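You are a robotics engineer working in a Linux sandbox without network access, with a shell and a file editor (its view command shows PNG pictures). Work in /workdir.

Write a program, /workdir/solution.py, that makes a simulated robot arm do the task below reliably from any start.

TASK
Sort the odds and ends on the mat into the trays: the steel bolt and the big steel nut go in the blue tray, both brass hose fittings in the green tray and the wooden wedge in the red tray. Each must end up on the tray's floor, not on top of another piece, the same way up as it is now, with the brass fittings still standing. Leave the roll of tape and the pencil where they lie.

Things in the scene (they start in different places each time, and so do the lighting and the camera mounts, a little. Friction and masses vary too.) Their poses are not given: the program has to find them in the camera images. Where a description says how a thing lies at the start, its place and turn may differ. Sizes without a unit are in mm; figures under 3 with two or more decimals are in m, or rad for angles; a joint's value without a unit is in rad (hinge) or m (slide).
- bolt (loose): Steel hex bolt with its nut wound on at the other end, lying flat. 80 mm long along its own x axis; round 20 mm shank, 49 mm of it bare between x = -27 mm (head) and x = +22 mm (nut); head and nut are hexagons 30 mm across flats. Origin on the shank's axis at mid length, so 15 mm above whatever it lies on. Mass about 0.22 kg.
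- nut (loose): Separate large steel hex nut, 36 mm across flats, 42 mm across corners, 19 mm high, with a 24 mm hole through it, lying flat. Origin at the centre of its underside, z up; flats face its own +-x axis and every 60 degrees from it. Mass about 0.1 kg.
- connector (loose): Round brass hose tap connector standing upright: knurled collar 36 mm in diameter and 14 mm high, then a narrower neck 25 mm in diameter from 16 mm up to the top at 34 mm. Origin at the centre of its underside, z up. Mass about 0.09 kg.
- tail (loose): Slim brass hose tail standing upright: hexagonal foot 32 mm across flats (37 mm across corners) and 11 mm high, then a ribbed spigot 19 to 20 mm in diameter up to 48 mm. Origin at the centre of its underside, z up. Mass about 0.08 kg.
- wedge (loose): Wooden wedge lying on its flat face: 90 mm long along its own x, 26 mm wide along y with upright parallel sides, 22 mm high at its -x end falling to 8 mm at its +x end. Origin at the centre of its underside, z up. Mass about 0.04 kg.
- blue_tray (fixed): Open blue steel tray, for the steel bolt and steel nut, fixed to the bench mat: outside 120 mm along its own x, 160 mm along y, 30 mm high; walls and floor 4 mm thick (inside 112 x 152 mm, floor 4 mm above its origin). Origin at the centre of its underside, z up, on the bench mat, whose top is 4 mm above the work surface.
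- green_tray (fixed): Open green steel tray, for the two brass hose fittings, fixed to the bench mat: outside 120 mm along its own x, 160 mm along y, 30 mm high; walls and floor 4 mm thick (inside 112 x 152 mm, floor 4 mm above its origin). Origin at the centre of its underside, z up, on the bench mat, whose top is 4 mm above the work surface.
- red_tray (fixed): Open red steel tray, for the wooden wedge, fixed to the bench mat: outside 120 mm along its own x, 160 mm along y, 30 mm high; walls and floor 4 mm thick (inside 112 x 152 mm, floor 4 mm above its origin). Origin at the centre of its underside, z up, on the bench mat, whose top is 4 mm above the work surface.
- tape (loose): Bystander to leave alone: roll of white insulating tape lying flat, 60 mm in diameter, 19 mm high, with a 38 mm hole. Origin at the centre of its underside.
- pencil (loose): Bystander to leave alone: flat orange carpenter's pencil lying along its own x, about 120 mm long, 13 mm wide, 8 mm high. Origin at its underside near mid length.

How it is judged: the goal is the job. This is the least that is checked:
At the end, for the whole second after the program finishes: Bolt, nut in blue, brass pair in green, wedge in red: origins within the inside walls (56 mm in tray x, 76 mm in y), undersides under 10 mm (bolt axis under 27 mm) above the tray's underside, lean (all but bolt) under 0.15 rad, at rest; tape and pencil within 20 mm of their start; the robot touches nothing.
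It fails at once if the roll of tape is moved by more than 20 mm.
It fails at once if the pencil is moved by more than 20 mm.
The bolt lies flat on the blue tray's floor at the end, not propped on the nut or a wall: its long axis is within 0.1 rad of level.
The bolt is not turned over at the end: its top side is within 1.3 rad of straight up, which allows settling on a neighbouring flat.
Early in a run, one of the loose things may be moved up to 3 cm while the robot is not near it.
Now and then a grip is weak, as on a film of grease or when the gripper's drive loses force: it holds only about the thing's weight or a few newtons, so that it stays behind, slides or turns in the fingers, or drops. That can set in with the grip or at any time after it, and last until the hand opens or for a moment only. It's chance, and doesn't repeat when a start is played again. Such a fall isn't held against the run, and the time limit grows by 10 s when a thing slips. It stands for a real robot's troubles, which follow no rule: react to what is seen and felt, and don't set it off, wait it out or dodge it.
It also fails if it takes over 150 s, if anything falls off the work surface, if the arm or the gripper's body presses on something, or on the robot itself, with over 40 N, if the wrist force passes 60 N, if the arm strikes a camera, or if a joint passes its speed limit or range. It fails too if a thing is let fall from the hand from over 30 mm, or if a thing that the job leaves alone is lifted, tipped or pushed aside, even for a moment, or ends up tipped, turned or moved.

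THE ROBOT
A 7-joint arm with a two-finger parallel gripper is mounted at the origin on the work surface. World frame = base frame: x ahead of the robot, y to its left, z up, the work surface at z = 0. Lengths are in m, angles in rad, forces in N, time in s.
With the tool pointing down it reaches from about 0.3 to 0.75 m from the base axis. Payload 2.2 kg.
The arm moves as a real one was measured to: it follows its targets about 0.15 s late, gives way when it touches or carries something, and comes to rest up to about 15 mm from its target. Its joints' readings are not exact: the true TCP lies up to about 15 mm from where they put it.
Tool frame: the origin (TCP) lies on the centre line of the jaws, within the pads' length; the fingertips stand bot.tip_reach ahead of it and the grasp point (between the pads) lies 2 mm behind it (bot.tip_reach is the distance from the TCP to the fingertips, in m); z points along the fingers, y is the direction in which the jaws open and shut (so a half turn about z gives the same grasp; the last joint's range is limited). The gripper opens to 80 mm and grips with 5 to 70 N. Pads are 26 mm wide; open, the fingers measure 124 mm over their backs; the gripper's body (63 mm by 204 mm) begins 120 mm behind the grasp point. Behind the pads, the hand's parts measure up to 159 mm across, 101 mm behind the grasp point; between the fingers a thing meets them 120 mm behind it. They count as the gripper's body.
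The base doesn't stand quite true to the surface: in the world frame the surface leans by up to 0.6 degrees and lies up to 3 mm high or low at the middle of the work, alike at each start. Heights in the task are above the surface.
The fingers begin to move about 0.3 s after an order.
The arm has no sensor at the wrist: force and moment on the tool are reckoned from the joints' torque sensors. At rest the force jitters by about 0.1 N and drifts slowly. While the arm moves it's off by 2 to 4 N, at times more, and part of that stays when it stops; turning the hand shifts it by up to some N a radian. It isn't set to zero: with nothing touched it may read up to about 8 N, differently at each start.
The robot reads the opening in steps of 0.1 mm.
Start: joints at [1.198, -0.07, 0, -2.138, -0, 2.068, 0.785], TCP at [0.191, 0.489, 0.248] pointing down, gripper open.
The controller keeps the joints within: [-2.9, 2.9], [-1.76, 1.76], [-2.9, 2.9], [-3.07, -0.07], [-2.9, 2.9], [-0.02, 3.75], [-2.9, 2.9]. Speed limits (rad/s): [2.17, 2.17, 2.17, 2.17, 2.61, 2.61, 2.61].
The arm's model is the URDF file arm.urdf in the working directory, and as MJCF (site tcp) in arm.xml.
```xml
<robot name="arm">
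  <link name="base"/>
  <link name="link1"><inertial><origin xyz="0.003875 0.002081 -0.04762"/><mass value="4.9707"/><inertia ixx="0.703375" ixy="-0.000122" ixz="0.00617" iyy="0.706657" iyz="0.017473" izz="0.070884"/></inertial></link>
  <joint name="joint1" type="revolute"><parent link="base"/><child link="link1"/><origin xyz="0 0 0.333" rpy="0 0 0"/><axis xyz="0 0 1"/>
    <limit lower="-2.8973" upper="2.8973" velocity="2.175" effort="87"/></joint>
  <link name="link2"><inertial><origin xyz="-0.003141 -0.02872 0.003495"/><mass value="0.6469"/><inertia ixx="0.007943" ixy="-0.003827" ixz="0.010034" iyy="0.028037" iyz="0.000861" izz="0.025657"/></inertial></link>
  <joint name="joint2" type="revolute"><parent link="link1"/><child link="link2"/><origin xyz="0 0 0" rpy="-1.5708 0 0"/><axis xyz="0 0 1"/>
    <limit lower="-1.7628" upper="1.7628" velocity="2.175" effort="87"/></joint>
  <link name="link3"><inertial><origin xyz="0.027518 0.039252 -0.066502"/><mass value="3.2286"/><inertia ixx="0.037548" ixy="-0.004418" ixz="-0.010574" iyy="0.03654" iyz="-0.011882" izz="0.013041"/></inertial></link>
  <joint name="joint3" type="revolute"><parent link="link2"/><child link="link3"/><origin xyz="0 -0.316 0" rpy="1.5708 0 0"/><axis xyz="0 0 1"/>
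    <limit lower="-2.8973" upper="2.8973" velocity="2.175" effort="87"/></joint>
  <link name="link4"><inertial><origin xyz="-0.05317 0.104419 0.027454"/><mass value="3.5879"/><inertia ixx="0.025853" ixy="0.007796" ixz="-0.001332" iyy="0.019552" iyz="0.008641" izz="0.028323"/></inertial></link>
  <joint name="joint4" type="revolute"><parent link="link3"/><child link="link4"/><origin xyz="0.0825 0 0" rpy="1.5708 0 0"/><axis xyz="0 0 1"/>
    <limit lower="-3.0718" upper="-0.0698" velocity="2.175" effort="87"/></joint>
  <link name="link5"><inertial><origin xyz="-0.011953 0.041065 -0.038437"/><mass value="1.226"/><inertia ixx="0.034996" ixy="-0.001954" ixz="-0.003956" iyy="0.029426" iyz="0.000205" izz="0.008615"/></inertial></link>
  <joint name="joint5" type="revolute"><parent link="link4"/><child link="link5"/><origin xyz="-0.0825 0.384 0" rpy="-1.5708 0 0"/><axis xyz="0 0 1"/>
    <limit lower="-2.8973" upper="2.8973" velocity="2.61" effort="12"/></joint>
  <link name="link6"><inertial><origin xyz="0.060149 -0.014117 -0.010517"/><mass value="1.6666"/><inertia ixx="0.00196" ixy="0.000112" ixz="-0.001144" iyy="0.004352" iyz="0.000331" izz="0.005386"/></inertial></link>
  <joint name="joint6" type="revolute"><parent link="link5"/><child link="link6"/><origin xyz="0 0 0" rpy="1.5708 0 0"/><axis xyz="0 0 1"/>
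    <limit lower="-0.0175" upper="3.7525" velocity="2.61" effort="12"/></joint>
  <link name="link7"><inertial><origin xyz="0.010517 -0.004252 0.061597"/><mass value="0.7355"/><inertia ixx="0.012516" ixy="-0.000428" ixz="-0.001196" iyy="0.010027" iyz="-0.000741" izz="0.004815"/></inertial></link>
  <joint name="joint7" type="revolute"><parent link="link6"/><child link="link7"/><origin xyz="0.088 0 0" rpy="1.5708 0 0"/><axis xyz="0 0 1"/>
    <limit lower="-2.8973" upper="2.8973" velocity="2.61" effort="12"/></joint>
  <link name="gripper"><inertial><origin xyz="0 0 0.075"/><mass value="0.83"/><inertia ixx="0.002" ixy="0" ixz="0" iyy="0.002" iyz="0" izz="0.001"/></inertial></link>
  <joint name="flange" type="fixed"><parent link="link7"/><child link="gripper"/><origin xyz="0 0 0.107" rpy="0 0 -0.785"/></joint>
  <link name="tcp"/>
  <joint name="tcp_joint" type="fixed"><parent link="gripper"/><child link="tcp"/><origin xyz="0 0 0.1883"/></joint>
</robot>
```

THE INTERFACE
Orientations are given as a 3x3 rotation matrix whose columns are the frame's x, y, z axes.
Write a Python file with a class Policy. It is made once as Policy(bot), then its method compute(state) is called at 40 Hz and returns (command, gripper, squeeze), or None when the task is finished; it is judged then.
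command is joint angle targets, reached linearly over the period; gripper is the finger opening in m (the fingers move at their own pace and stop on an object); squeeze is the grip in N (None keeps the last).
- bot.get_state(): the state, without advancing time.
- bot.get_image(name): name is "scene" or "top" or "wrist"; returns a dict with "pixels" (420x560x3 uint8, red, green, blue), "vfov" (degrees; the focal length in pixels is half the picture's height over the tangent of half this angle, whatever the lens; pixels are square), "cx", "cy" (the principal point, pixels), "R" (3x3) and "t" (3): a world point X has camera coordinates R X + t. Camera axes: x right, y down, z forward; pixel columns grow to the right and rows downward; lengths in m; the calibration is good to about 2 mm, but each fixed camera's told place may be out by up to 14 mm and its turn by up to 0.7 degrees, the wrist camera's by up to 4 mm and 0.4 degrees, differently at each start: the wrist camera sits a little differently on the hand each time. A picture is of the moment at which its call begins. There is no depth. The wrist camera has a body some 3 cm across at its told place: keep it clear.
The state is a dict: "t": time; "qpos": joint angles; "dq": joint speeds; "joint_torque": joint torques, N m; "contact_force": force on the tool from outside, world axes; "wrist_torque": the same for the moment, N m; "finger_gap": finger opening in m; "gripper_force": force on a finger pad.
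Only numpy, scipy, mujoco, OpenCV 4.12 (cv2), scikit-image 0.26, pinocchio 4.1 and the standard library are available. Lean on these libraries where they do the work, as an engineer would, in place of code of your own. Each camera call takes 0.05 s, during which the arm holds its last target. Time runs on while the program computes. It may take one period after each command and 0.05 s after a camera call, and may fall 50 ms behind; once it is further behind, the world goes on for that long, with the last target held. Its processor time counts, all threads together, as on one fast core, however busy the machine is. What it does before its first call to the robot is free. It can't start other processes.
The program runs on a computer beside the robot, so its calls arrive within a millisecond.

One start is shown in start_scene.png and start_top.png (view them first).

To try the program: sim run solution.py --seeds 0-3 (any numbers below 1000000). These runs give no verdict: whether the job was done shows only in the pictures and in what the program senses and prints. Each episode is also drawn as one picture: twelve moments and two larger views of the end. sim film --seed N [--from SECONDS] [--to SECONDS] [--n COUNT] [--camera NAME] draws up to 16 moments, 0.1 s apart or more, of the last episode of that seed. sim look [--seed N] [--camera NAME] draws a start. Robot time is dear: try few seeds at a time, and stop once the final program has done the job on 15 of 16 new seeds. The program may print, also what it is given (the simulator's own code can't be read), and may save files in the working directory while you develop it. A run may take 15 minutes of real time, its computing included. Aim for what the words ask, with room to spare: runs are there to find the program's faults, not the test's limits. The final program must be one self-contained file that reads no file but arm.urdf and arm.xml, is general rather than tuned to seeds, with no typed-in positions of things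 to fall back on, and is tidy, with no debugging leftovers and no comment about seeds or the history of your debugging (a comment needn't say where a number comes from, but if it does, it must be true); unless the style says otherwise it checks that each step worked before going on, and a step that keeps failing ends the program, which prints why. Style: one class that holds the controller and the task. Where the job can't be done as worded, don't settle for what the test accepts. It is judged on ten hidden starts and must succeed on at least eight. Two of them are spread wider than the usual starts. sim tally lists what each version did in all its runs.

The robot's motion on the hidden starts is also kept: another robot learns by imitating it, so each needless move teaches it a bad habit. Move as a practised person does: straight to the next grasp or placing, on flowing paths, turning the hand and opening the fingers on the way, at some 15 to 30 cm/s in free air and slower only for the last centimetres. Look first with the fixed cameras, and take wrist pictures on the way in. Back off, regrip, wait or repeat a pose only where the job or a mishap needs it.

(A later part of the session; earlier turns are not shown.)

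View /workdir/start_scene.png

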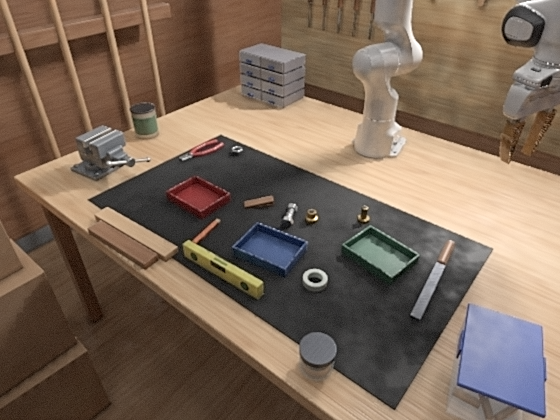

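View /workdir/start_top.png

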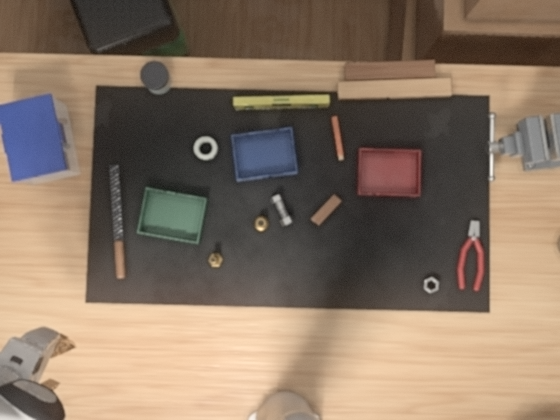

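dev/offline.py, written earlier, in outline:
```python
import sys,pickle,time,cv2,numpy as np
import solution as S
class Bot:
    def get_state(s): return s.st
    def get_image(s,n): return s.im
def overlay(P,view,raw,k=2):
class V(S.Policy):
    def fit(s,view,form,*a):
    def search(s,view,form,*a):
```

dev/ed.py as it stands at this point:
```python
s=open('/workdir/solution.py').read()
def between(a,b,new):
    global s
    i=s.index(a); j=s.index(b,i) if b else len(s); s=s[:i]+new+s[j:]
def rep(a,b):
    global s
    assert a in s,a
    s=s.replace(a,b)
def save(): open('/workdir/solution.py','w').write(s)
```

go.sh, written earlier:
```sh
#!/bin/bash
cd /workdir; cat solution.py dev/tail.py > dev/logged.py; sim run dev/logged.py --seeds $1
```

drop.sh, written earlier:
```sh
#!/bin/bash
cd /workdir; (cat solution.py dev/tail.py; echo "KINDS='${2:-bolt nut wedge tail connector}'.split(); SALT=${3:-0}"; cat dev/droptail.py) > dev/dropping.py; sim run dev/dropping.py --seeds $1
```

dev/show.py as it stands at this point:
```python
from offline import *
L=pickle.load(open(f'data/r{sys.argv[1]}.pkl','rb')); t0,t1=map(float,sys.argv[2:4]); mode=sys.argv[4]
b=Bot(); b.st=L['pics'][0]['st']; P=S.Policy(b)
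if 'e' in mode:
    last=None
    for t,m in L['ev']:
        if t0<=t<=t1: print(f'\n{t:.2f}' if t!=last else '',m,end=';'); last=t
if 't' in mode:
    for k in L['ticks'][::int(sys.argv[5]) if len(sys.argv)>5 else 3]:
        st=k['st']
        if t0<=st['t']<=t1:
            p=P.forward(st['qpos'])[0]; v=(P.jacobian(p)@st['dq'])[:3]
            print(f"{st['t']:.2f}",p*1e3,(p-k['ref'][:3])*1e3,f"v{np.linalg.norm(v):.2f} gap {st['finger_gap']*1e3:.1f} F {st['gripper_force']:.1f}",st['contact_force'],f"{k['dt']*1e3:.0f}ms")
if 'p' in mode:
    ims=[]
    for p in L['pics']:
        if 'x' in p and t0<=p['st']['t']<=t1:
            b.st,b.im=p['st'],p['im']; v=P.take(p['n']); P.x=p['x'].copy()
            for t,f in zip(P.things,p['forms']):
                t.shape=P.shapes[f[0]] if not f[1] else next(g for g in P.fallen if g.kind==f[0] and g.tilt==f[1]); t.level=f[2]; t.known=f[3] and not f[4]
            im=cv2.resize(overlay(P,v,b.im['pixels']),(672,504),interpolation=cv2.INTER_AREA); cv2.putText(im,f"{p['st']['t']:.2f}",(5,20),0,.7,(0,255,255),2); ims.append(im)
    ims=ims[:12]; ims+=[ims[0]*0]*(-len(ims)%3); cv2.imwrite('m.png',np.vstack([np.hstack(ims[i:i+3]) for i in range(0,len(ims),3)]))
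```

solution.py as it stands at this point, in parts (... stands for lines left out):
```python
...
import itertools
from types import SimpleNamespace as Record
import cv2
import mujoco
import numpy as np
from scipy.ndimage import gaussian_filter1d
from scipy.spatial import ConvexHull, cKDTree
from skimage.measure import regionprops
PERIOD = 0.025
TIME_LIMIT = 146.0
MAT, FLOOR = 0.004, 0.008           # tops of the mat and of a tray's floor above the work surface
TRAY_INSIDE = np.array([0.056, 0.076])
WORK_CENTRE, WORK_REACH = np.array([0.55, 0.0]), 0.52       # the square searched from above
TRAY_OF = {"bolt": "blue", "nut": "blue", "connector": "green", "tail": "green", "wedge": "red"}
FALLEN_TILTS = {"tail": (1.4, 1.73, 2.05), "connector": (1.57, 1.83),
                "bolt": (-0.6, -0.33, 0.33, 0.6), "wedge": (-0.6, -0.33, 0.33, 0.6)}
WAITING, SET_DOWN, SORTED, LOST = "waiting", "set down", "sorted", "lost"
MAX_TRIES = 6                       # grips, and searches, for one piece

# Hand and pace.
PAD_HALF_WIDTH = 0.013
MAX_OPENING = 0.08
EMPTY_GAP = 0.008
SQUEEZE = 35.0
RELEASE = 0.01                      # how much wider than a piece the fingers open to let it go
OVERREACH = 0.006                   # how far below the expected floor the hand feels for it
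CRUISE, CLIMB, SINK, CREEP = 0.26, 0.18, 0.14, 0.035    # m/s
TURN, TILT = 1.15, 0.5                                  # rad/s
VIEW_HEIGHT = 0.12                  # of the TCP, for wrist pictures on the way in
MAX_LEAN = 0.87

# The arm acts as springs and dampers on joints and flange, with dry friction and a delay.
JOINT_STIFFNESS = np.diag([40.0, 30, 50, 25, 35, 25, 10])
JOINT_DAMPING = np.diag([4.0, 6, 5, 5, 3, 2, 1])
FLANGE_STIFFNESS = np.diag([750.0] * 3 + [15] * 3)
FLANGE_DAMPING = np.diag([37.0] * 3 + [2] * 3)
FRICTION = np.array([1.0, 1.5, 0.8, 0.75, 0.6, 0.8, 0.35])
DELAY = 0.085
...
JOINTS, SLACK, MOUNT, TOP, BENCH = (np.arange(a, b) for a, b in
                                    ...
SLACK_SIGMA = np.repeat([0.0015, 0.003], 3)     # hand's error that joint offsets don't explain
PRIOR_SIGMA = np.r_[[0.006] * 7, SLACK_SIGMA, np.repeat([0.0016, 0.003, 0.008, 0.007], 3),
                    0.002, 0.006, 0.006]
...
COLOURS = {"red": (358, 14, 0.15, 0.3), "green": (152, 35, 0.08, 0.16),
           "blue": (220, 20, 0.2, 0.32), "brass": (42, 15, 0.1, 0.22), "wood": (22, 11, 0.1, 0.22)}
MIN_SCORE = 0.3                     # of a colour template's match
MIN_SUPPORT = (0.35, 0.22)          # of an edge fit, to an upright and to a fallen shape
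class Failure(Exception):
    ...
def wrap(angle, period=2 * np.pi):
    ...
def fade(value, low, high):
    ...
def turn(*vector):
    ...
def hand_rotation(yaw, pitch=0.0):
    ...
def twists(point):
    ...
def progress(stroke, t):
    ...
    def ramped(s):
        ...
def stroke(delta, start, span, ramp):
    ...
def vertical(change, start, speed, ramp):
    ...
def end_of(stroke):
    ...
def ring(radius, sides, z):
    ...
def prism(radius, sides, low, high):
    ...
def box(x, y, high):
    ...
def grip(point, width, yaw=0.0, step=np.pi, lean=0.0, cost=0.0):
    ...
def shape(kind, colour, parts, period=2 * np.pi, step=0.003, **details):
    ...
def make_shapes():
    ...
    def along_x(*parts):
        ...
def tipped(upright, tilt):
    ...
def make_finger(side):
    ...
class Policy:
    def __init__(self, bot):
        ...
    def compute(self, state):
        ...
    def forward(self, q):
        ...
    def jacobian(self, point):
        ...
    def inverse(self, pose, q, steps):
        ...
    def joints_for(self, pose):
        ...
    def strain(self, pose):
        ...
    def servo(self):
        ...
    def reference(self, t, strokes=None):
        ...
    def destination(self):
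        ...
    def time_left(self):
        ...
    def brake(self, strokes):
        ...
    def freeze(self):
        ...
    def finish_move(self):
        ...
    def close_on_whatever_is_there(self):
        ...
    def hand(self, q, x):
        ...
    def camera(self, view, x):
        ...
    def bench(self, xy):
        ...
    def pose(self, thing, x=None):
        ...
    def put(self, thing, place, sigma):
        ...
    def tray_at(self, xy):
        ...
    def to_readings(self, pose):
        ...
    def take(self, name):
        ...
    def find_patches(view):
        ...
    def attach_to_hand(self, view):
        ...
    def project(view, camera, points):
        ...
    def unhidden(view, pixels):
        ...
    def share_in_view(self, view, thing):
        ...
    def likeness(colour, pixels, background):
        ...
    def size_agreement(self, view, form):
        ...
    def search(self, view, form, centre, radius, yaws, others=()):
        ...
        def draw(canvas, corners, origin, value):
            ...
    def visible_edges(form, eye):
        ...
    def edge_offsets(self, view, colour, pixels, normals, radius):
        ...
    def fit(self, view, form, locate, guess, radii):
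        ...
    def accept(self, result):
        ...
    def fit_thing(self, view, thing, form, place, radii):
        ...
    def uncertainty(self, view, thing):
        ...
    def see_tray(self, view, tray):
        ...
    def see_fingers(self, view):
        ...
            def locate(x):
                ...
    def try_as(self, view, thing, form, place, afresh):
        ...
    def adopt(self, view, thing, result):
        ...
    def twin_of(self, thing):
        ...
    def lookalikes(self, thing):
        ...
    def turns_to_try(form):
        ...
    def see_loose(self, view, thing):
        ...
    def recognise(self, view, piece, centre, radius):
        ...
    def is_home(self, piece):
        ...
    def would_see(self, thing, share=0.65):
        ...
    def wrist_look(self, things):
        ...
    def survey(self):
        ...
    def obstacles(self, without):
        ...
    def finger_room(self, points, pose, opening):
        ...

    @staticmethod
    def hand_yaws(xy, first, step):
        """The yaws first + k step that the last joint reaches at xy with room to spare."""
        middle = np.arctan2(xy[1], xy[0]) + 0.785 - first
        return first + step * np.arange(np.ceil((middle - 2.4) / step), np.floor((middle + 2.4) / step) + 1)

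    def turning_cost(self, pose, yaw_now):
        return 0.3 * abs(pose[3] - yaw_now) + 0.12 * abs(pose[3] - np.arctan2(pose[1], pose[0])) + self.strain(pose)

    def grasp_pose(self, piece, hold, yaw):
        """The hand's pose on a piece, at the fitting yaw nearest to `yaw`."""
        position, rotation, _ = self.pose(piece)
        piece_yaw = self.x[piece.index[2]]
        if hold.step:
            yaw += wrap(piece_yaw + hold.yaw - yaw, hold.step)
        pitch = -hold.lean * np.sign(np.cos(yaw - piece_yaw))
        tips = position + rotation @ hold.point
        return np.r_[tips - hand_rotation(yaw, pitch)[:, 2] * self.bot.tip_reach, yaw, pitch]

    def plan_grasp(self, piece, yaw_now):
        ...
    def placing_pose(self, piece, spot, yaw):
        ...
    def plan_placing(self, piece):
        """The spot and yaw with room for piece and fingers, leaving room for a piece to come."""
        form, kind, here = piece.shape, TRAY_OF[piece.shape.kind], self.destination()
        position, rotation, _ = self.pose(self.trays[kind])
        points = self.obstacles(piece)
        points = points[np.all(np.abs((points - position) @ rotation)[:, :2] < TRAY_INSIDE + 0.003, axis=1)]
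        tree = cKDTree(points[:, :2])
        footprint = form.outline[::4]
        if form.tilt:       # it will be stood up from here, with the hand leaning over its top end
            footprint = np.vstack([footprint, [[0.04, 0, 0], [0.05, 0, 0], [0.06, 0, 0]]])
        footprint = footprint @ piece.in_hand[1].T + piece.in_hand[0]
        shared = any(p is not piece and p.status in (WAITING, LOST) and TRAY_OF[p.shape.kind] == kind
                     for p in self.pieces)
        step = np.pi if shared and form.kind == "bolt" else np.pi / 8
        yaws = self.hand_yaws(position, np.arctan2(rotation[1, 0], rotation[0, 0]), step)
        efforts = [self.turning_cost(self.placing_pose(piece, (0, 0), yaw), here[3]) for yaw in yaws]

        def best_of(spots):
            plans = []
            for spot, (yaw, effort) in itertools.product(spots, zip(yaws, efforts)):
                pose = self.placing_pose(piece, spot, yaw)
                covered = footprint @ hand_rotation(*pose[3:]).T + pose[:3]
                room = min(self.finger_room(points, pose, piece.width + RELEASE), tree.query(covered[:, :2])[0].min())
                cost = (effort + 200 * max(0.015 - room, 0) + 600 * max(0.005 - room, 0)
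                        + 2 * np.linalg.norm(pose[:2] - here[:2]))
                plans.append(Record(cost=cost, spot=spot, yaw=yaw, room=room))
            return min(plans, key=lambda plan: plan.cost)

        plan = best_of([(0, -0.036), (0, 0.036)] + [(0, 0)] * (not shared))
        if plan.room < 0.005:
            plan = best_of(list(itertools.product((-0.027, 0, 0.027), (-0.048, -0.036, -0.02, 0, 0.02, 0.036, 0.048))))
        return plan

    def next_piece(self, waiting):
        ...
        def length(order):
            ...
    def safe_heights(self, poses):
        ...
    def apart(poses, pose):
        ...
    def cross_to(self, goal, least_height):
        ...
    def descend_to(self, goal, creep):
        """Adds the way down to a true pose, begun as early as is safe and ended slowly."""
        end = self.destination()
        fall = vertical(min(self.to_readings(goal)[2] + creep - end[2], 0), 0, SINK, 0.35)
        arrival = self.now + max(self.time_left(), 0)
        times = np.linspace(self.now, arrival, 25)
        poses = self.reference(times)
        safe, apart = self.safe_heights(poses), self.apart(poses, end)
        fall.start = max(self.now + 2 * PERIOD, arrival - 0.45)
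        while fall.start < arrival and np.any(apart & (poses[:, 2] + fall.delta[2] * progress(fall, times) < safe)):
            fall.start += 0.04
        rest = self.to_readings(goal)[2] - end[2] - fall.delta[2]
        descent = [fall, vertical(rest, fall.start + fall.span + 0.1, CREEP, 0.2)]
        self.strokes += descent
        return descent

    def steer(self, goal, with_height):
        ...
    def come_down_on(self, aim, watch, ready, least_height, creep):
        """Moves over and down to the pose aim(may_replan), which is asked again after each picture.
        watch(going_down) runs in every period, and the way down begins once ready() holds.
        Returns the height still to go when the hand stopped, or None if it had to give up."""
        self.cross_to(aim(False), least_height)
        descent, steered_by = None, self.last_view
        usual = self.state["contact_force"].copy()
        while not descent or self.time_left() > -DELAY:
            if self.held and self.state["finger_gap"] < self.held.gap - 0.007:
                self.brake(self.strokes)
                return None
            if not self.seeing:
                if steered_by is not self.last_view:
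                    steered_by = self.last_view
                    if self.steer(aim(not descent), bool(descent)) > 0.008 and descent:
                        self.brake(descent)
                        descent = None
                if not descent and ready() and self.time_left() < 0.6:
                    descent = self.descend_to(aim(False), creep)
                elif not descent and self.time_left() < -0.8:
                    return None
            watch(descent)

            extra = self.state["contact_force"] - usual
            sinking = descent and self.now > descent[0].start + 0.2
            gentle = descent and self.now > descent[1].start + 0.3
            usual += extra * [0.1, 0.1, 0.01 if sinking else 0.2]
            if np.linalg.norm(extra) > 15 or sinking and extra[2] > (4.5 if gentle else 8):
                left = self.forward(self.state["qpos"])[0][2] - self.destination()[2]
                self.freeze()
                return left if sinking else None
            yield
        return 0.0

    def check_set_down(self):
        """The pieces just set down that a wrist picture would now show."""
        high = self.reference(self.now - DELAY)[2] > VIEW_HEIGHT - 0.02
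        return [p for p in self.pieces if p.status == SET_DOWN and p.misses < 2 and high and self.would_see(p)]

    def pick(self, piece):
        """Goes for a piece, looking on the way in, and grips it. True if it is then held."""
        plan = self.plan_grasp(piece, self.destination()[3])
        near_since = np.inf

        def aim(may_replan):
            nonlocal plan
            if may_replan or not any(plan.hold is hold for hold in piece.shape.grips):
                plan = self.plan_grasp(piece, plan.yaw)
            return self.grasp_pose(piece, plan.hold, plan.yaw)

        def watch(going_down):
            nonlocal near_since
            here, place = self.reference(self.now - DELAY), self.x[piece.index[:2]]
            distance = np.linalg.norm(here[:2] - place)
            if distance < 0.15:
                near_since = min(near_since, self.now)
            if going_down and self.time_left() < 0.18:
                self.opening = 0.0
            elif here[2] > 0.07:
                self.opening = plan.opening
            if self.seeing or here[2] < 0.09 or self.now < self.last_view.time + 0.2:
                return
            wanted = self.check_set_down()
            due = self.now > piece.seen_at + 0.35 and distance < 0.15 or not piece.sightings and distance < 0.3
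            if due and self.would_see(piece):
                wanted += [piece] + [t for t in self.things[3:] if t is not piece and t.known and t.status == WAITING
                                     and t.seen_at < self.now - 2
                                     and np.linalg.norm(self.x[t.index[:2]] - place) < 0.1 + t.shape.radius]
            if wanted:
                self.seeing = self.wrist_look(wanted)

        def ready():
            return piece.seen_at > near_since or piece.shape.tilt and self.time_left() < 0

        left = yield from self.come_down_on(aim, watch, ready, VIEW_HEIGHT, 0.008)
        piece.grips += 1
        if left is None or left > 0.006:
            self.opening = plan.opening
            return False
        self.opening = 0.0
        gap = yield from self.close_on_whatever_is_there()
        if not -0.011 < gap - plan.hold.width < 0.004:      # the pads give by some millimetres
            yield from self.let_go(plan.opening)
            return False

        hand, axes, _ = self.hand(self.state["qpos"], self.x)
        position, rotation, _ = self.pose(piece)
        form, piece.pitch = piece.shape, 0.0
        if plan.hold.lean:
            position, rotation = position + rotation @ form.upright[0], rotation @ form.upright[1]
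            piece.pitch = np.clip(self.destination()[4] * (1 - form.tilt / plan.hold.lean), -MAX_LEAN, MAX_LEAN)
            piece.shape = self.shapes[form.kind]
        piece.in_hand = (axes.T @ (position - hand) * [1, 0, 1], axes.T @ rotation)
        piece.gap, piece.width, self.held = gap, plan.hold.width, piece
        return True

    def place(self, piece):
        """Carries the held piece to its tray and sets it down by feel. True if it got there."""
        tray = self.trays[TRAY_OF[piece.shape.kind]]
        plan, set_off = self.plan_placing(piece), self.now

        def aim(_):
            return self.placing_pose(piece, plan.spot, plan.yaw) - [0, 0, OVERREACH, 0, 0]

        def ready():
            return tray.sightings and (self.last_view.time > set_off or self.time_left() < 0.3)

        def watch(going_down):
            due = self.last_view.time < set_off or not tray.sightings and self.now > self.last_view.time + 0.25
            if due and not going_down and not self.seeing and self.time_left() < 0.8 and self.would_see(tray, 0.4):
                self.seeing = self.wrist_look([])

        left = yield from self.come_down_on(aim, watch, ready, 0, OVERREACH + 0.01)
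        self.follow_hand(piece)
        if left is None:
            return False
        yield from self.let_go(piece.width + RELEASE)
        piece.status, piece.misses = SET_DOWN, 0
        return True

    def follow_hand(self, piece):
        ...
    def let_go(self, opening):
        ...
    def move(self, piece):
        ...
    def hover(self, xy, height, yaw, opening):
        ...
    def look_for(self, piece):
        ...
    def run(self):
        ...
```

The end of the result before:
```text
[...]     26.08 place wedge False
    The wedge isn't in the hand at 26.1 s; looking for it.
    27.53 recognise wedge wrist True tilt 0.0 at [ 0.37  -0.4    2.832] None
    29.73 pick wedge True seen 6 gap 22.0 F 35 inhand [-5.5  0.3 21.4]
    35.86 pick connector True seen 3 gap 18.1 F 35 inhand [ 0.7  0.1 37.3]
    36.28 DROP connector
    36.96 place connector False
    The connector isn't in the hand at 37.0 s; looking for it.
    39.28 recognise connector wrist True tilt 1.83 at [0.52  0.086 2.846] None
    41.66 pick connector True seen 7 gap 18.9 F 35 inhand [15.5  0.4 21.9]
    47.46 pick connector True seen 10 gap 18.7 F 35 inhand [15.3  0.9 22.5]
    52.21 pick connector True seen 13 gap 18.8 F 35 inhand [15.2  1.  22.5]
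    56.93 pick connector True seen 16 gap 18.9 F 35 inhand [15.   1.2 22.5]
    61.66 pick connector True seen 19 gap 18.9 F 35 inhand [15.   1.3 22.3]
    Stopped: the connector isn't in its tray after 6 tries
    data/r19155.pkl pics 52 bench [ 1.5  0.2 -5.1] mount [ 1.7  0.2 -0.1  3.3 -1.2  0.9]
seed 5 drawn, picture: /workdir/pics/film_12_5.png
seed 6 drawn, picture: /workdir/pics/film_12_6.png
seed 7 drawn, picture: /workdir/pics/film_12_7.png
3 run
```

```bash
cd /workdir; cat > dev/lean.py <<'E'
from offline import *
log,pics=pickle.load(open('data/p1.pkl','rb')); b=Bot(); b.st=pics[0][2]; P=S.Policy(b)
np.set_printoptions(precision=2)
for r in (.35,.45,.55,.65,.75):
  for d in np.radians([0,45,90,135,180,225,270,315]):
    o=f'{r} {np.degrees(d):4.0f} '
    for yaw in P.hand_yaws((r,0),d,np.pi):
        pose=np.array([r,0,.03,yaw,-.785*np.sign(np.cos(yaw-d))]); q=P.joints_for(pose); miss=np.linalg.norm(P.forward(q)[0]-pose[:3]); w=np.hypot(*P.data.xpos[[6,8],:2].T).min()
        o+=f' | {P.strain(pose):5.1f} {miss*1e3:.1f} w{w:.2f} {q}'
    print(o)
E
python dev/lean.py
```

```text
0.35    0  |   0.0 0.0 w0.48 [-0.    0.47 -0.   -2.09 -0.    1.78  0.79] |   0.0 0.0 w0.48 [-0.    0.47 -0.   -2.09 -0.    1.78 -2.36]
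0.35   45  |   0.2 0.0 w0.45 [ 0.3   0.39 -0.03 -2.24 -0.37  1.9   0.52]
0.35   90  | 100.4 0.1 w0.35 [ 0.4   0.19  0.05 -2.6  -0.88  2.16  3.54] |   0.4 0.1 w0.35 [ 0.4   0.19  0.05 -2.6  -0.88  2.16  0.4 ]
0.35  135  | 100.9 0.1 w0.24 [ 0.05 -0.04  0.32 -2.95 -1.74  2.44  3.6 ] | 100.9 0.1 w0.24 [ 0.05 -0.04  0.32 -2.95 -1.74  2.44  0.46]
0.35  180  | 100.0 0.0 w0.08 [-0.    0.7   0.   -3.15 -0.    4.64  0.78] | 100.0 0.0 w0.08 [-0.    0.7   0.   -3.15 -0.    4.64 -2.36]
0.35  225  | 100.9 0.1 w0.24 [-0.05 -0.04 -0.32 -2.95  1.74  2.44 -2.03]
0.35  270  |   0.4 0.1 w0.35 [-0.4   0.19 -0.05 -2.6   0.88  2.16  1.17] |   0.4 0.1 w0.35 [-0.4   0.19 -0.05 -2.6   0.88  2.16 -1.97]
0.35  315  |   0.2 0.0 w0.45 [-0.3   0.39  0.03 -2.24  0.37  1.9   1.05] |   0.2 0.0 w0.45 [-0.3   0.39  0.03 -2.24  0.37  1.9  -2.09]
0.45    0  |   0.0 0.0 w0.58 [ 0.    0.71 -0.   -1.65 -0.    1.58  0.78] |   0.0 0.0 w0.58 [ 0.    0.71 -0.   -1.65 -0.    1.58 -2.36]
0.45   45  |   0.2 0.0 w0.55 [ 0.34  0.6  -0.12 -1.87 -0.33  1.77  0.4 ]
0.45   90  | 100.4 0.0 w0.43 [ 0.56  0.37 -0.2  -2.32 -0.82  2.16  3.37] |   0.4 0.0 w0.43 [ 0.56  0.37 -0.2  -2.32 -0.82  2.16  0.23]
0.45  135  | 100.9 0.1 w0.33 [ 0.34  0.14 -0.09 -2.68 -1.76  2.48  3.48] |   0.9 0.1 w0.33 [ 0.34  0.14 -0.09 -2.68 -1.76  2.48  0.34]
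0.45  180  | 100.0 0.0 w0.18 [-0.    0.52 -0.   -2.96 -0.    4.26  0.78] | 100.0 0.0 w0.18 [-0.    0.52 -0.   -2.96 -0.    4.26 -2.36]
0.45  225  |   0.9 0.1 w0.33 [-0.34  0.14  0.09 -2.68  1.76  2.48 -1.91]
0.45  270  |   0.4 0.0 w0.43 [-0.56  0.37  0.2  -2.32  0.82  2.16  1.34] |   0.4 0.0 w0.43 [-0.56  0.37  0.2  -2.32  0.82  2.16 -1.8 ]
0.45  315  |   0.2 0.0 w0.55 [-0.34  0.6   0.12 -1.87  0.33  1.77  1.17] |   0.2 0.0 w0.55 [-0.34  0.6   0.12 -1.87  0.33  1.77 -1.97]
0.55    0  |   0.0 0.0 w0.68 [ 0.    1.09 -0.   -0.97 -0.    1.27  0.78] |   0.0 0.0 w0.68 [ 0.    1.09 -0.   -0.97 -0.    1.27 -2.36]
0.55   45  |   0.1 0.0 w0.64 [ 0.33  0.88 -0.17 -1.39 -0.29  1.58  0.28]
0.55   90  | 100.3 0.0 w0.52 [ 0.64  0.58 -0.36 -2.01 -0.67  2.16  3.17] |   0.3 0.0 w0.52 [ 0.64  0.58 -0.36 -2.01 -0.67  2.16  0.03]
0.55  135  | 100.5 2.1 w0.39 [ 1.39  0.83 -1.22 -2.47 -1.    3.18  3.03] | 100.5 2.1 w0.39 [ 1.39  0.83 -1.22 -2.47 -1.    3.18 -0.11]
0.55  180  | 100.0 0.0 w0.28 [ 0.    0.52 -0.   -2.7  -0.    4.01  0.78] | 100.0 0.0 w0.28 [ 0.    0.52 -0.   -2.7  -0.    4.01 -2.36]
0.55  225  | 100.5 2.1 w0.39 [-1.39  0.83  1.22 -2.47  1.    3.18 -1.46]
0.55  270  |   0.3 0.0 w0.52 [-0.64  0.58  0.36 -2.01  0.67  2.16  1.54] |   0.3 0.0 w0.52 [-0.64  0.58  0.36 -2.01  0.67  2.16 -1.6 ]
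0.55  315  |   0.1 0.0 w0.64 [-0.33  0.88  0.17 -1.39  0.29  1.58  1.29] |   0.1 0.0 w0.64 [-0.33  0.88  0.17 -1.39  0.29  1.58 -1.86]
0.65    0  | 100.0 72.9 w0.70 [ 0.    1.54  0.   -0.12 -0.    0.93  0.78] | 100.0 72.9 w0.70 [ 0.    1.54  0.   -0.12 -0.    0.93 -2.36]
0.65   45  | 100.1 35.0 w0.71 [ 0.23  1.58 -0.31 -0.1  -0.15  1.04  0.08]
0.65   90  | 100.3 0.0 w0.60 [ 0.6   0.83 -0.4  -1.61 -0.53  2.08  2.97] |   0.3 0.0 w0.60 [ 0.6   0.83 -0.4  -1.61 -0.53  2.08 -0.17]
0.65  135  |   0.2 0.2 w0.45 [ 1.15  0.9  -1.01 -2.23 -0.37  3.11  2.42] |   0.2 0.2 w0.45 [ 1.15  0.9  -1.01 -2.23 -0.37  3.11 -0.73]
0.65  180  | 100.0 0.0 w0.38 [ 0.    0.6  -0.   -2.41 -0.    3.8   0.78] | 100.0 0.0 w0.38 [ 0.    0.6  -0.   -2.41 -0.    3.8  -2.36]
0.65  225  |   0.2 0.2 w0.45 [-1.15  0.9   1.01 -2.23  0.37  3.11 -0.85]
0.65  270  |   0.3 0.0 w0.60 [-0.6   0.83  0.4  -1.61  0.53  2.08  1.74] |   0.3 0.0 w0.60 [-0.6   0.83  0.4  -1.61  0.53  2.08 -1.4 ]
0.65  315  | 100.1 35.0 w0.71 [-0.23  1.58  0.31 -0.1   0.15  1.04  1.49] | 100.1 35.0 w0.71 [-0.23  1.58  0.31 -0.1   0.15  1.04 -1.66]
0.75    0  | 100.0 127.8 w0.72 [-0.    1.37  0.   -0.4  -0.    1.16  0.79] | 100.0 127.8 w0.72 [-0.    1.37  0.   -0.4  -0.    1.16 -2.36]
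0.75   45  | 100.1 112.1 w0.70 [ 0.27  1.14 -0.22 -0.87 -0.16  1.46  0.14]
0.75   90  | 100.2 0.0 w0.69 [ 0.46  1.18 -0.39 -0.96 -0.41  1.85  2.79] |   0.2 0.0 w0.69 [ 0.46  1.18 -0.39 -0.96 -0.41  1.85 -0.36]
0.75  135  |   0.2 0.1 w0.55 [ 0.85  0.95 -0.82 -1.85 -0.4   2.94  2.35] |   0.2 0.1 w0.55 [ 0.85  0.95 -0.82 -1.85 -0.4   2.94 -0.79]
0.75  180  | 100.0 0.0 w0.48 [ 0.    0.74 -0.   -2.07 -0.    3.59  0.78] | 100.0 0.0 w0.48 [ 0.    0.74 -0.   -2.07 -0.    3.59 -2.36]
0.75  225  |   0.2 0.1 w0.55 [-0.85  0.95  0.82 -1.85  0.4   2.94 -0.78]
0.75  270  |   0.2 0.0 w0.69 [-0.46  1.18  0.39 -0.96  0.41  1.85  1.93] |   0.2 0.0 w0.69 [-0.46  1.18  0.39 -0.96  0.41  1.85 -1.22]
0.75  315  | 100.1 112.1 w0.70 [-0.27  1.14  0.22 -0.87  0.16  1.46  1.43] | 100.1 112.1 w0.70 [-0.27  1.14  0.22 -0.87  0.16  1.46 -1.71]
```

```bash
cd /workdir; cat > dev/e1.py <<'E'
from ed import *
rep("EMPTY_GAP = 0.008","EMPTY_GAP = 0.005")
rep("if not -0.011 < gap - plan.hold.width < 0.004:      # the pads give by some millimetres","if not plan.hold.width - 0.014 < gap < plan.hold.width + 0.004:     # the pads give a good deal")
rep("< self.held.gap - 0.007:","< max(self.held.gap - 0.007, EMPTY_GAP):")
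between("    def turning_cost","    def grasp_pose",'''    def turning_cost(self, pose, yaw_now):
        here = self.destination()
        strain = max(self.strain(here + share * (pose - here)) for share in (0.3, 0.65, 1))
        return 0.3 * abs(pose[3] - yaw_now) + 0.12 * abs(pose[3] - np.arctan2(pose[1], pose[0])) + strain

''')
rep("""        efforts = [self.turning_cost(self.placing_pose(piece, (0, 0), yaw), here[3]) for yaw in yaws]
""","""        poses = [self.placing_pose(piece, (0, 0), yaw) for yaw in yaws]
        efforts = [self.turning_cost(pose, here[3]) for pose in poses]
        if form.tilt:
            lean = -form.grips[0].lean * np.sign(piece.in_hand[1][0, 0])
            efforts = [effort + self.strain(np.r_[pose[:4], lean]) for effort, pose in zip(efforts, poses)]
""")
rep("""        piece.status, piece.misses = SET_DOWN, 0
        return True""","""        piece.status, piece.misses = LOST if piece.shape.tilt else SET_DOWN, 0
        return True""")
rep("""                self.freeze()
                return left if sinking else None
""","""                self.freeze()
                if not (self.held and sinking and not gentle):
                    return left if sinking else None
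                # Too soon for the floor: the piece may hang low, so feel again before letting go.
                self.strokes = [vertical(-left, self.now + 0.15, CREEP, 0.2)]
                descent = [vertical(0, self.now - 0.15, CREEP, 0.2)] * 2
                usual[2] -= 0.0
                yield from self.pause(0.15)
""")
rep("""                usual[2] -= 0.0
                yield from self.pause(0.15)
""","")
# replace the stroke-timed flags by explicit times
between("        descent, steered_by = None","    def check_set_down",'''        descent, steered_by = None, self.last_view
        usual = self.state["contact_force"].copy()
        while not descent or self.time_left() > -DELAY:
            if self.held and self.state["finger_gap"] < max(self.held.gap - 0.007, EMPTY_GAP):
                self.brake(self.strokes)
                return None
            if not self.seeing:
                if steered_by is not self.last_view:
                    steered_by = self.last_view
                    if self.steer(aim(not descent), bool(descent)) > 0.008 and descent:
                        self.brake(descent.strokes)
                        descent = None
                if not descent and ready() and self.time_left() < 0.6:
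                    descent = self.descend_to(aim(False), creep)
                elif not descent and self.time_left() < -0.8:
                    return None
            watch(bool(descent))

            extra = self.state["contact_force"] - usual
            sinking = descent and self.now > descent.sinking
            creeping = descent and self.now > descent.creeping
            usual += extra * [0.1, 0.1, 0.01 if sinking else 0.2]
            if np.linalg.norm(extra) > KNOCK or sinking and extra[2] > (TOUCH if creeping else 2 * TOUCH):
                left = self.forward(self.state["qpos"])[0][2] - self.destination()[2]
                self.freeze()
                if creeping or not (sinking and self.held):
                    return left if sinking else None
                # Too soon for the floor. The piece may hang low: feel again before letting go.
                self.strokes = [vertical(-left, self.now + 0.2, CREEP, 0.2)]
                descent = Record(strokes=self.strokes, sinking=self.now + 0.2, creeping=self.now + 0.2)
                for _ in range(8):
                    yield
            yield
        return 0.0

''')
rep("""        descent = [fall, vertical(rest, fall.start + fall.span + 0.1, CREEP, 0.2)]
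        self.strokes += descent
        return descent
""","""        slow = vertical(rest, fall.start + fall.span + 0.1, CREEP, 0.2)
        self.strokes += [fall, slow]
        return Record(strokes=[fall, slow], sinking=fall.start + 0.2, creeping=slow.start + 0.3)
""")
rep("MAX_LEAN = 0.87\n","MAX_LEAN = 0.87\nTOUCH, KNOCK = 4.0, 15.0            # N\n")
save()
E
python dev/e1.py; dev/drop.sh 6-8 "tail connector"; dev/go.sh 9-10
cat > dev/speed.py <<'E'
from offline import *
L=pickle.load(open(f'data/r{sys.argv[1]}.pkl','rb')); b=Bot(); b.st=L['pics'][0]['st']; P=S.Policy(b)
im=np.full((900,1800,3),255,'u1'); T=L['ticks']; t=np.array([k['st']['t'] for k in T]); D=[]
for k in T:
    p=P.forward(k['st']['qpos'])[0]; D.append((np.linalg.norm((P.jacobian(p)@k['st']['dq'])[:3]),p[2]*2,k['st']['finger_gap']*2))
D=np.array(D)
for row in range(3):
    y0=290+300*row
    for v in (0,.1,.2,.3): cv2.line(im,(0,int(y0-v*800)),(1800,int(y0-v*800)),(200,200,200))
    for s in range(13): cv2.putText(im,str(s+12*row),(150*s,y0+10),0,.4,(0,0,0))
    for c,col in enumerate([(0,0,255),(255,0,0),(0,160,0)]): cv2.polylines(im,[np.c_[(t-12*row)*150,y0-D[:,c]*800].astype('i4')],False,col,1,cv2.LINE_AA)
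    for p in L['pics']:
        if 'st' in p: cv2.circle(im,(int((p['st']['t']-12*row)*150),y0),3,(0,0,0),-1)
cv2.imwrite('m.png',im); print(sorted([round(k['dt']*1e3) for k in T])[-15:])
E
```

```text
seed 6: stopped at 91.24 s: the program stopped with an error, or used up its computing time (91.24 s, 0.42 s of it while the program computed)
  peaks (forces smoothed over 0.04 s; joint_speed as a share of its limit): {'wrist_N': 47.45, 'joint_speed': 1.01}
  printed:
    Traceback (most recent call last):
      File "/workdir/dev/dropping.py", line 1278, in compute
        r=super().compute(st)
      File "/workdir/dev/dropping.py", line 1268, in compute
        f=f"data/r{zlib.crc32(s.L['pics'][1]['im']['R'].tobytes())%100000}.pkl"; pickle.dump(s.L,open(f,'wb'))
                                                                                 ~~~~~~~~~~~^^^^^^^^^^^^^^^^^^
    OSError: [Errno 27] File too large
    3.14 pick connector True seen 3 gap 20.9 F 35 inhand [ 0.3  0.7 37.5]
    4.17 DROP connector
    4.94 place connector False
    The connector isn't in the hand at 5.0 s; looking for it.
    6.29 recognise connector wrist False tilt 0.0 at [ 0.64   0.147 -0.306] green
    7.22 recognise connector wrist True tilt 1.83 at [0.519 0.179 3.614] None
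    9.72 pick connector True seen 7 gap 21.5 F 35 inhand [15.5  0.6 22.5]
    12.77 recognise connector wrist False tilt 1.83 at [ 0.646  0.142 -2.439] green
    13.69 recognise connector wrist True tilt 1.57 at [0.647 0.14  4.086] green
    15.94 pick tail True seen 4 gap 16.0 F 35 inhand [ 0.1  1.  35.7]
    16.59 DROP tail
    17.27 place tail False
    The tail isn't in the hand at 17.3 s; looking for it.
    18.52 recognise tail wrist True tilt 1.73 at [0.621 0.117 2.038] green
    21.72 pick wedge True seen 4 gap 23.4 F 35 inhand [-4.9  1.2 21.3]
    27.59 pick nut True seen 3 gap 33.5 F 35 inhand [ 0.4  1.2 22.1]
    33.94 pick bolt True seen 3 gap 17.0 F 35 inhand [-0.1  0.5 22.2]
    40.79   touch 16.0 above goal
    40.79 pick tail False seen 7 gap 44.0 F 5 inhand [17.7  0.3 38.9]
    The tail isn't in the hand at 40.8 s; looking for it.
    43.72 recognise tail wrist True tilt 1.73 at [0.619 0.118 2.04 ] green
    51.24 pick tail True seen 11 gap 16.1 F 36 inhand [ 9.8 -0.8 29.4]
    65.67 pick connector False seen 9 gap 16.2 F 0 inhand [-4.1  0.7 33.6]
    The connector isn't in the hand at 65.7 s; looking for it.
    68.64 recognise connector wrist True tilt 1.57 at [0.64  0.165 2.665] green
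    74.74   touch 13.2 above goal
    74.74 pick connector False seen 20 gap 35.0 F 8 inhand [ 2.3  2.5 46.5]
    The connector isn't in the hand at 74.7 s; looking for it.
    77.67 recognise connector wrist True tilt 1.83 at [0.644 0.162 2.62 ] green
    80.94   touch 3.3 above goal
    81.02 pick connector False seen 26 gap 48.9 F 20 inhand [-9.3  3.2 34.2]
    The connector isn't in the hand at 81.0 s; looking for it.
    83.99 recognise connector wrist True tilt 1.83 at [0.644 0.162 2.64 ] green
    87.19   touch 7.0 above goal
    87.19 pick connector False seen 32 gap 49.0 F 11 inhand [-0.8  5.9 41.4]
    The connector isn't in the hand at 87.2 s; looking for it.
    90.17 recognise connector wrist True tilt 1.83 at [0.645 0.162 2.645] green
    Stopped: the connector isn't in its tray after 6 tries
seed 7: ran (67.53 s, 0.33 s of it while the program computed)
  peaks (forces smoothed over 0.04 s; joint_speed as a share of its limit): {'wrist_N': 9.13, 'joint_speed': 0.61}
  printed:
    2.80 pick bolt True seen 3 gap 17.0 F 35 inhand [ 0.8  1.5 22.7]
    9.50 pick tail True seen 2 gap 14.4 F 35 inhand [ 0.4  1.4 35. ]
    11.38 DROP tail
    11.95   touch 10.7 above goal
    14.95 pick nut True seen 2 gap 32.3 F 35 inhand [ 0.4  0.1 22.1]
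    21.80 pick wedge True seen 3 gap 22.0 F 35 inhand [-6.   1.6 21.4]
    27.98 pick connector True seen 3 gap 18.1 F 35 inhand [ 0.7  0.1 37.1]
    28.40 DROP connector
    29.07 place connector False
    The connector isn't in the hand at 29.1 s; looking for it.
    31.43 recognise connector wrist True tilt 1.83 at [0.519 0.075 3.165] None
    34.12 pick connector True seen 7 gap 18.9 F 35 inhand [15.4  0.8 22.2]
    37.62 recognise connector wrist True tilt 1.57 at [0.629 0.273 2.291] green
    40.40 pick connector True seen 9 gap 27.7 F 34 inhand [-12.8   0.9  22.5]
    45.83 recognise connector wrist True tilt 1.57 at [0.668 0.245 1.229] green
    48.85   touch 12.4 above goal
    48.85 pick connector False seen 11 gap 41.0 F 3 inhand [-11.2   2.   33.4]
    The connector isn't in the hand at 48.9 s; looking for it.
    49.83 recognise connector wrist True tilt 1.83 at [0.663 0.224 0.717] green
    51.48   touch 6.7 above goal
    51.48 pick connector False seen 13 gap 41.0 F 2 inhand [-13.    1.1  27.8]
    The connector isn't in the hand at 51.5 s; looking for it.
    52.48 recognise connector wrist True tilt 1.57 at [0.66  0.226 2.456] green
    56.50 pick connector True seen 19 gap 14.2 F 35 inhand [ 3.1  0.7 33.6]
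    All five pieces were seen in their trays.
    data/r19155.pkl pics 62 bench [ 1.1  1.6 -4.8] mount [ 1.6  0.5 -0.1  5.  -1.4  0.3]
seed 8: ran (55.89 s, 0.57 s of it while the program computed)
  peaks (forces smoothed over 0.04 s; joint_speed as a share of its limit): {'wrist_N': 8.07, 'joint_speed': 0.49}
  printed:
    3.26 pick wedge True seen 3 gap 23.7 F 35 inhand [-5.7  0.4 21.5]
    8.26 pick tail True seen 3 gap 16.1 F 35 inhand [-0.1 -0.1 35.2]
    9.63 DROP tail
    10.31 place tail False
    The tail isn't in the hand at 10.4 s; looking for it.
    11.81 recognise tail wrist False tilt 0.0 at [ 0.432 -0.039 -0.638] None
    12.73 recognise tail wrist True tilt 0.0 at [ 0.537 -0.125  0.248] None
    15.14 pick nut True seen 3 gap 33.8 F 35 inhand [ 0.3  0.5 22.6]
    21.87 pick bolt True seen 2 gap 17.0 F 35 inhand [-0.6 -0.4 22.3]
    24.77   touch 9.9 above goal
    29.29 pick tail True seen 5 gap 21.7 F 36 inhand [ 0.2  0.3 35.4]
    34.99 pick connector False seen 0 gap 49.0 F 0 inhand [1.000e-01 1.800e+00 1.151e+02]
    The connector isn't in the hand at 35.0 s; looking for it.
    35.64 recognise connector wrist False tilt 0.0 at [ 0.534 -0.126  0.061] None
    36.57 recognise connector wrist False tilt 0.0 at [ 0.533 -0.126  0.061] None
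    39.77 recognise connector top True tilt 1.57 at [0.404 0.063 1.625] None
    44.20 pick connector True seen 3 gap 15.0 F 35 inhand [ 4.1 -0.1 33.7]
    49.23 DROP connector
    49.80   touch 16.8 above goal
    50.33   touch 16.9 above goal
    54.38 recognise connector wrist True tilt 0.0 at [ 0.464 -0.298 -0.008] green
    All five pieces were seen in their trays.
    data/r56358.pkl pics 53 bench [ 1.2  6.4 -1.5] mount [ 0.3  0.1  1.7  2.1  3.  -0.5]
seed 6 drawn, picture: /workdir/pics/film_15_6.png
seed 7 drawn, picture: /workdir/pics/film_15_7.png
seed 8 drawn, picture: /workdir/pics/film_15_8.png
3 run
seed 9: ran (31.8 s, 0.33 s of it while the program computed)
  peaks (forces smoothed over 0.04 s; joint_speed as a share of its limit): {'wrist_N': 8.85, 'joint_speed': 0.5}
  printed:
    3.45 pick nut True seen 3 gap 33.5 F 35 inhand [ 0.8  0.3 22.4]
    9.47 pick wedge True seen 2 gap 23.5 F 35 inhand [ 5.2 -0.1 21. ]
    15.15 pick connector True seen 2 gap 21.1 F 35 inhand [-0.4  0.9 36.9]
    20.70 pick tail True seen 3 gap 16.0 F 35 inhand [ 0.6  1.1 35.1]
    26.20 pick bolt True seen 3 gap 17.0 F 35 inhand [-0.4  0.9 22.2]
    All five pieces were seen in their trays.
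    data/r66025.pkl pics 25 bench [ 1.   1.2 -2.9] mount [-1.   0.2  0.   0.1 -1.8  1.3]
seed 10: ran (35.8 s, 0.33 s of it while the program computed)
  peaks (forces smoothed over 0.04 s; joint_speed as a share of its limit): {'wrist_N': 6.83, 'joint_speed': 0.51}
  printed:
    3.38 pick nut True seen 3 gap 33.7 F 35 inhand [ 0.6  0.6 22.5]
    10.22 pick connector True seen 3 gap 21.7 F 35 inhand [-2.  -1.  37.4]
    17.82 pick wedge True seen 3 gap 23.7 F 35 inhand [ 6.7  0.4 21.2]
    23.52 pick tail True seen 2 gap 16.1 F 35 inhand [ 0.5 -0.3 35.2]
    30.38 pick bolt True seen 3 gap 15.2 F 35 inhand [ 0.3  0.4 22.5]
    All five pieces were seen in their trays.
    data/r96018.pkl pics 27 bench [-1.2  1.9 -4.3] mount [ 0.4 -0.   1.5  3.   4.   2.3]
seed 9 drawn, picture: /workdir/pics/film_17_9.png
seed 10 drawn, picture: /workdir/pics/film_17_10.png
2 run
```

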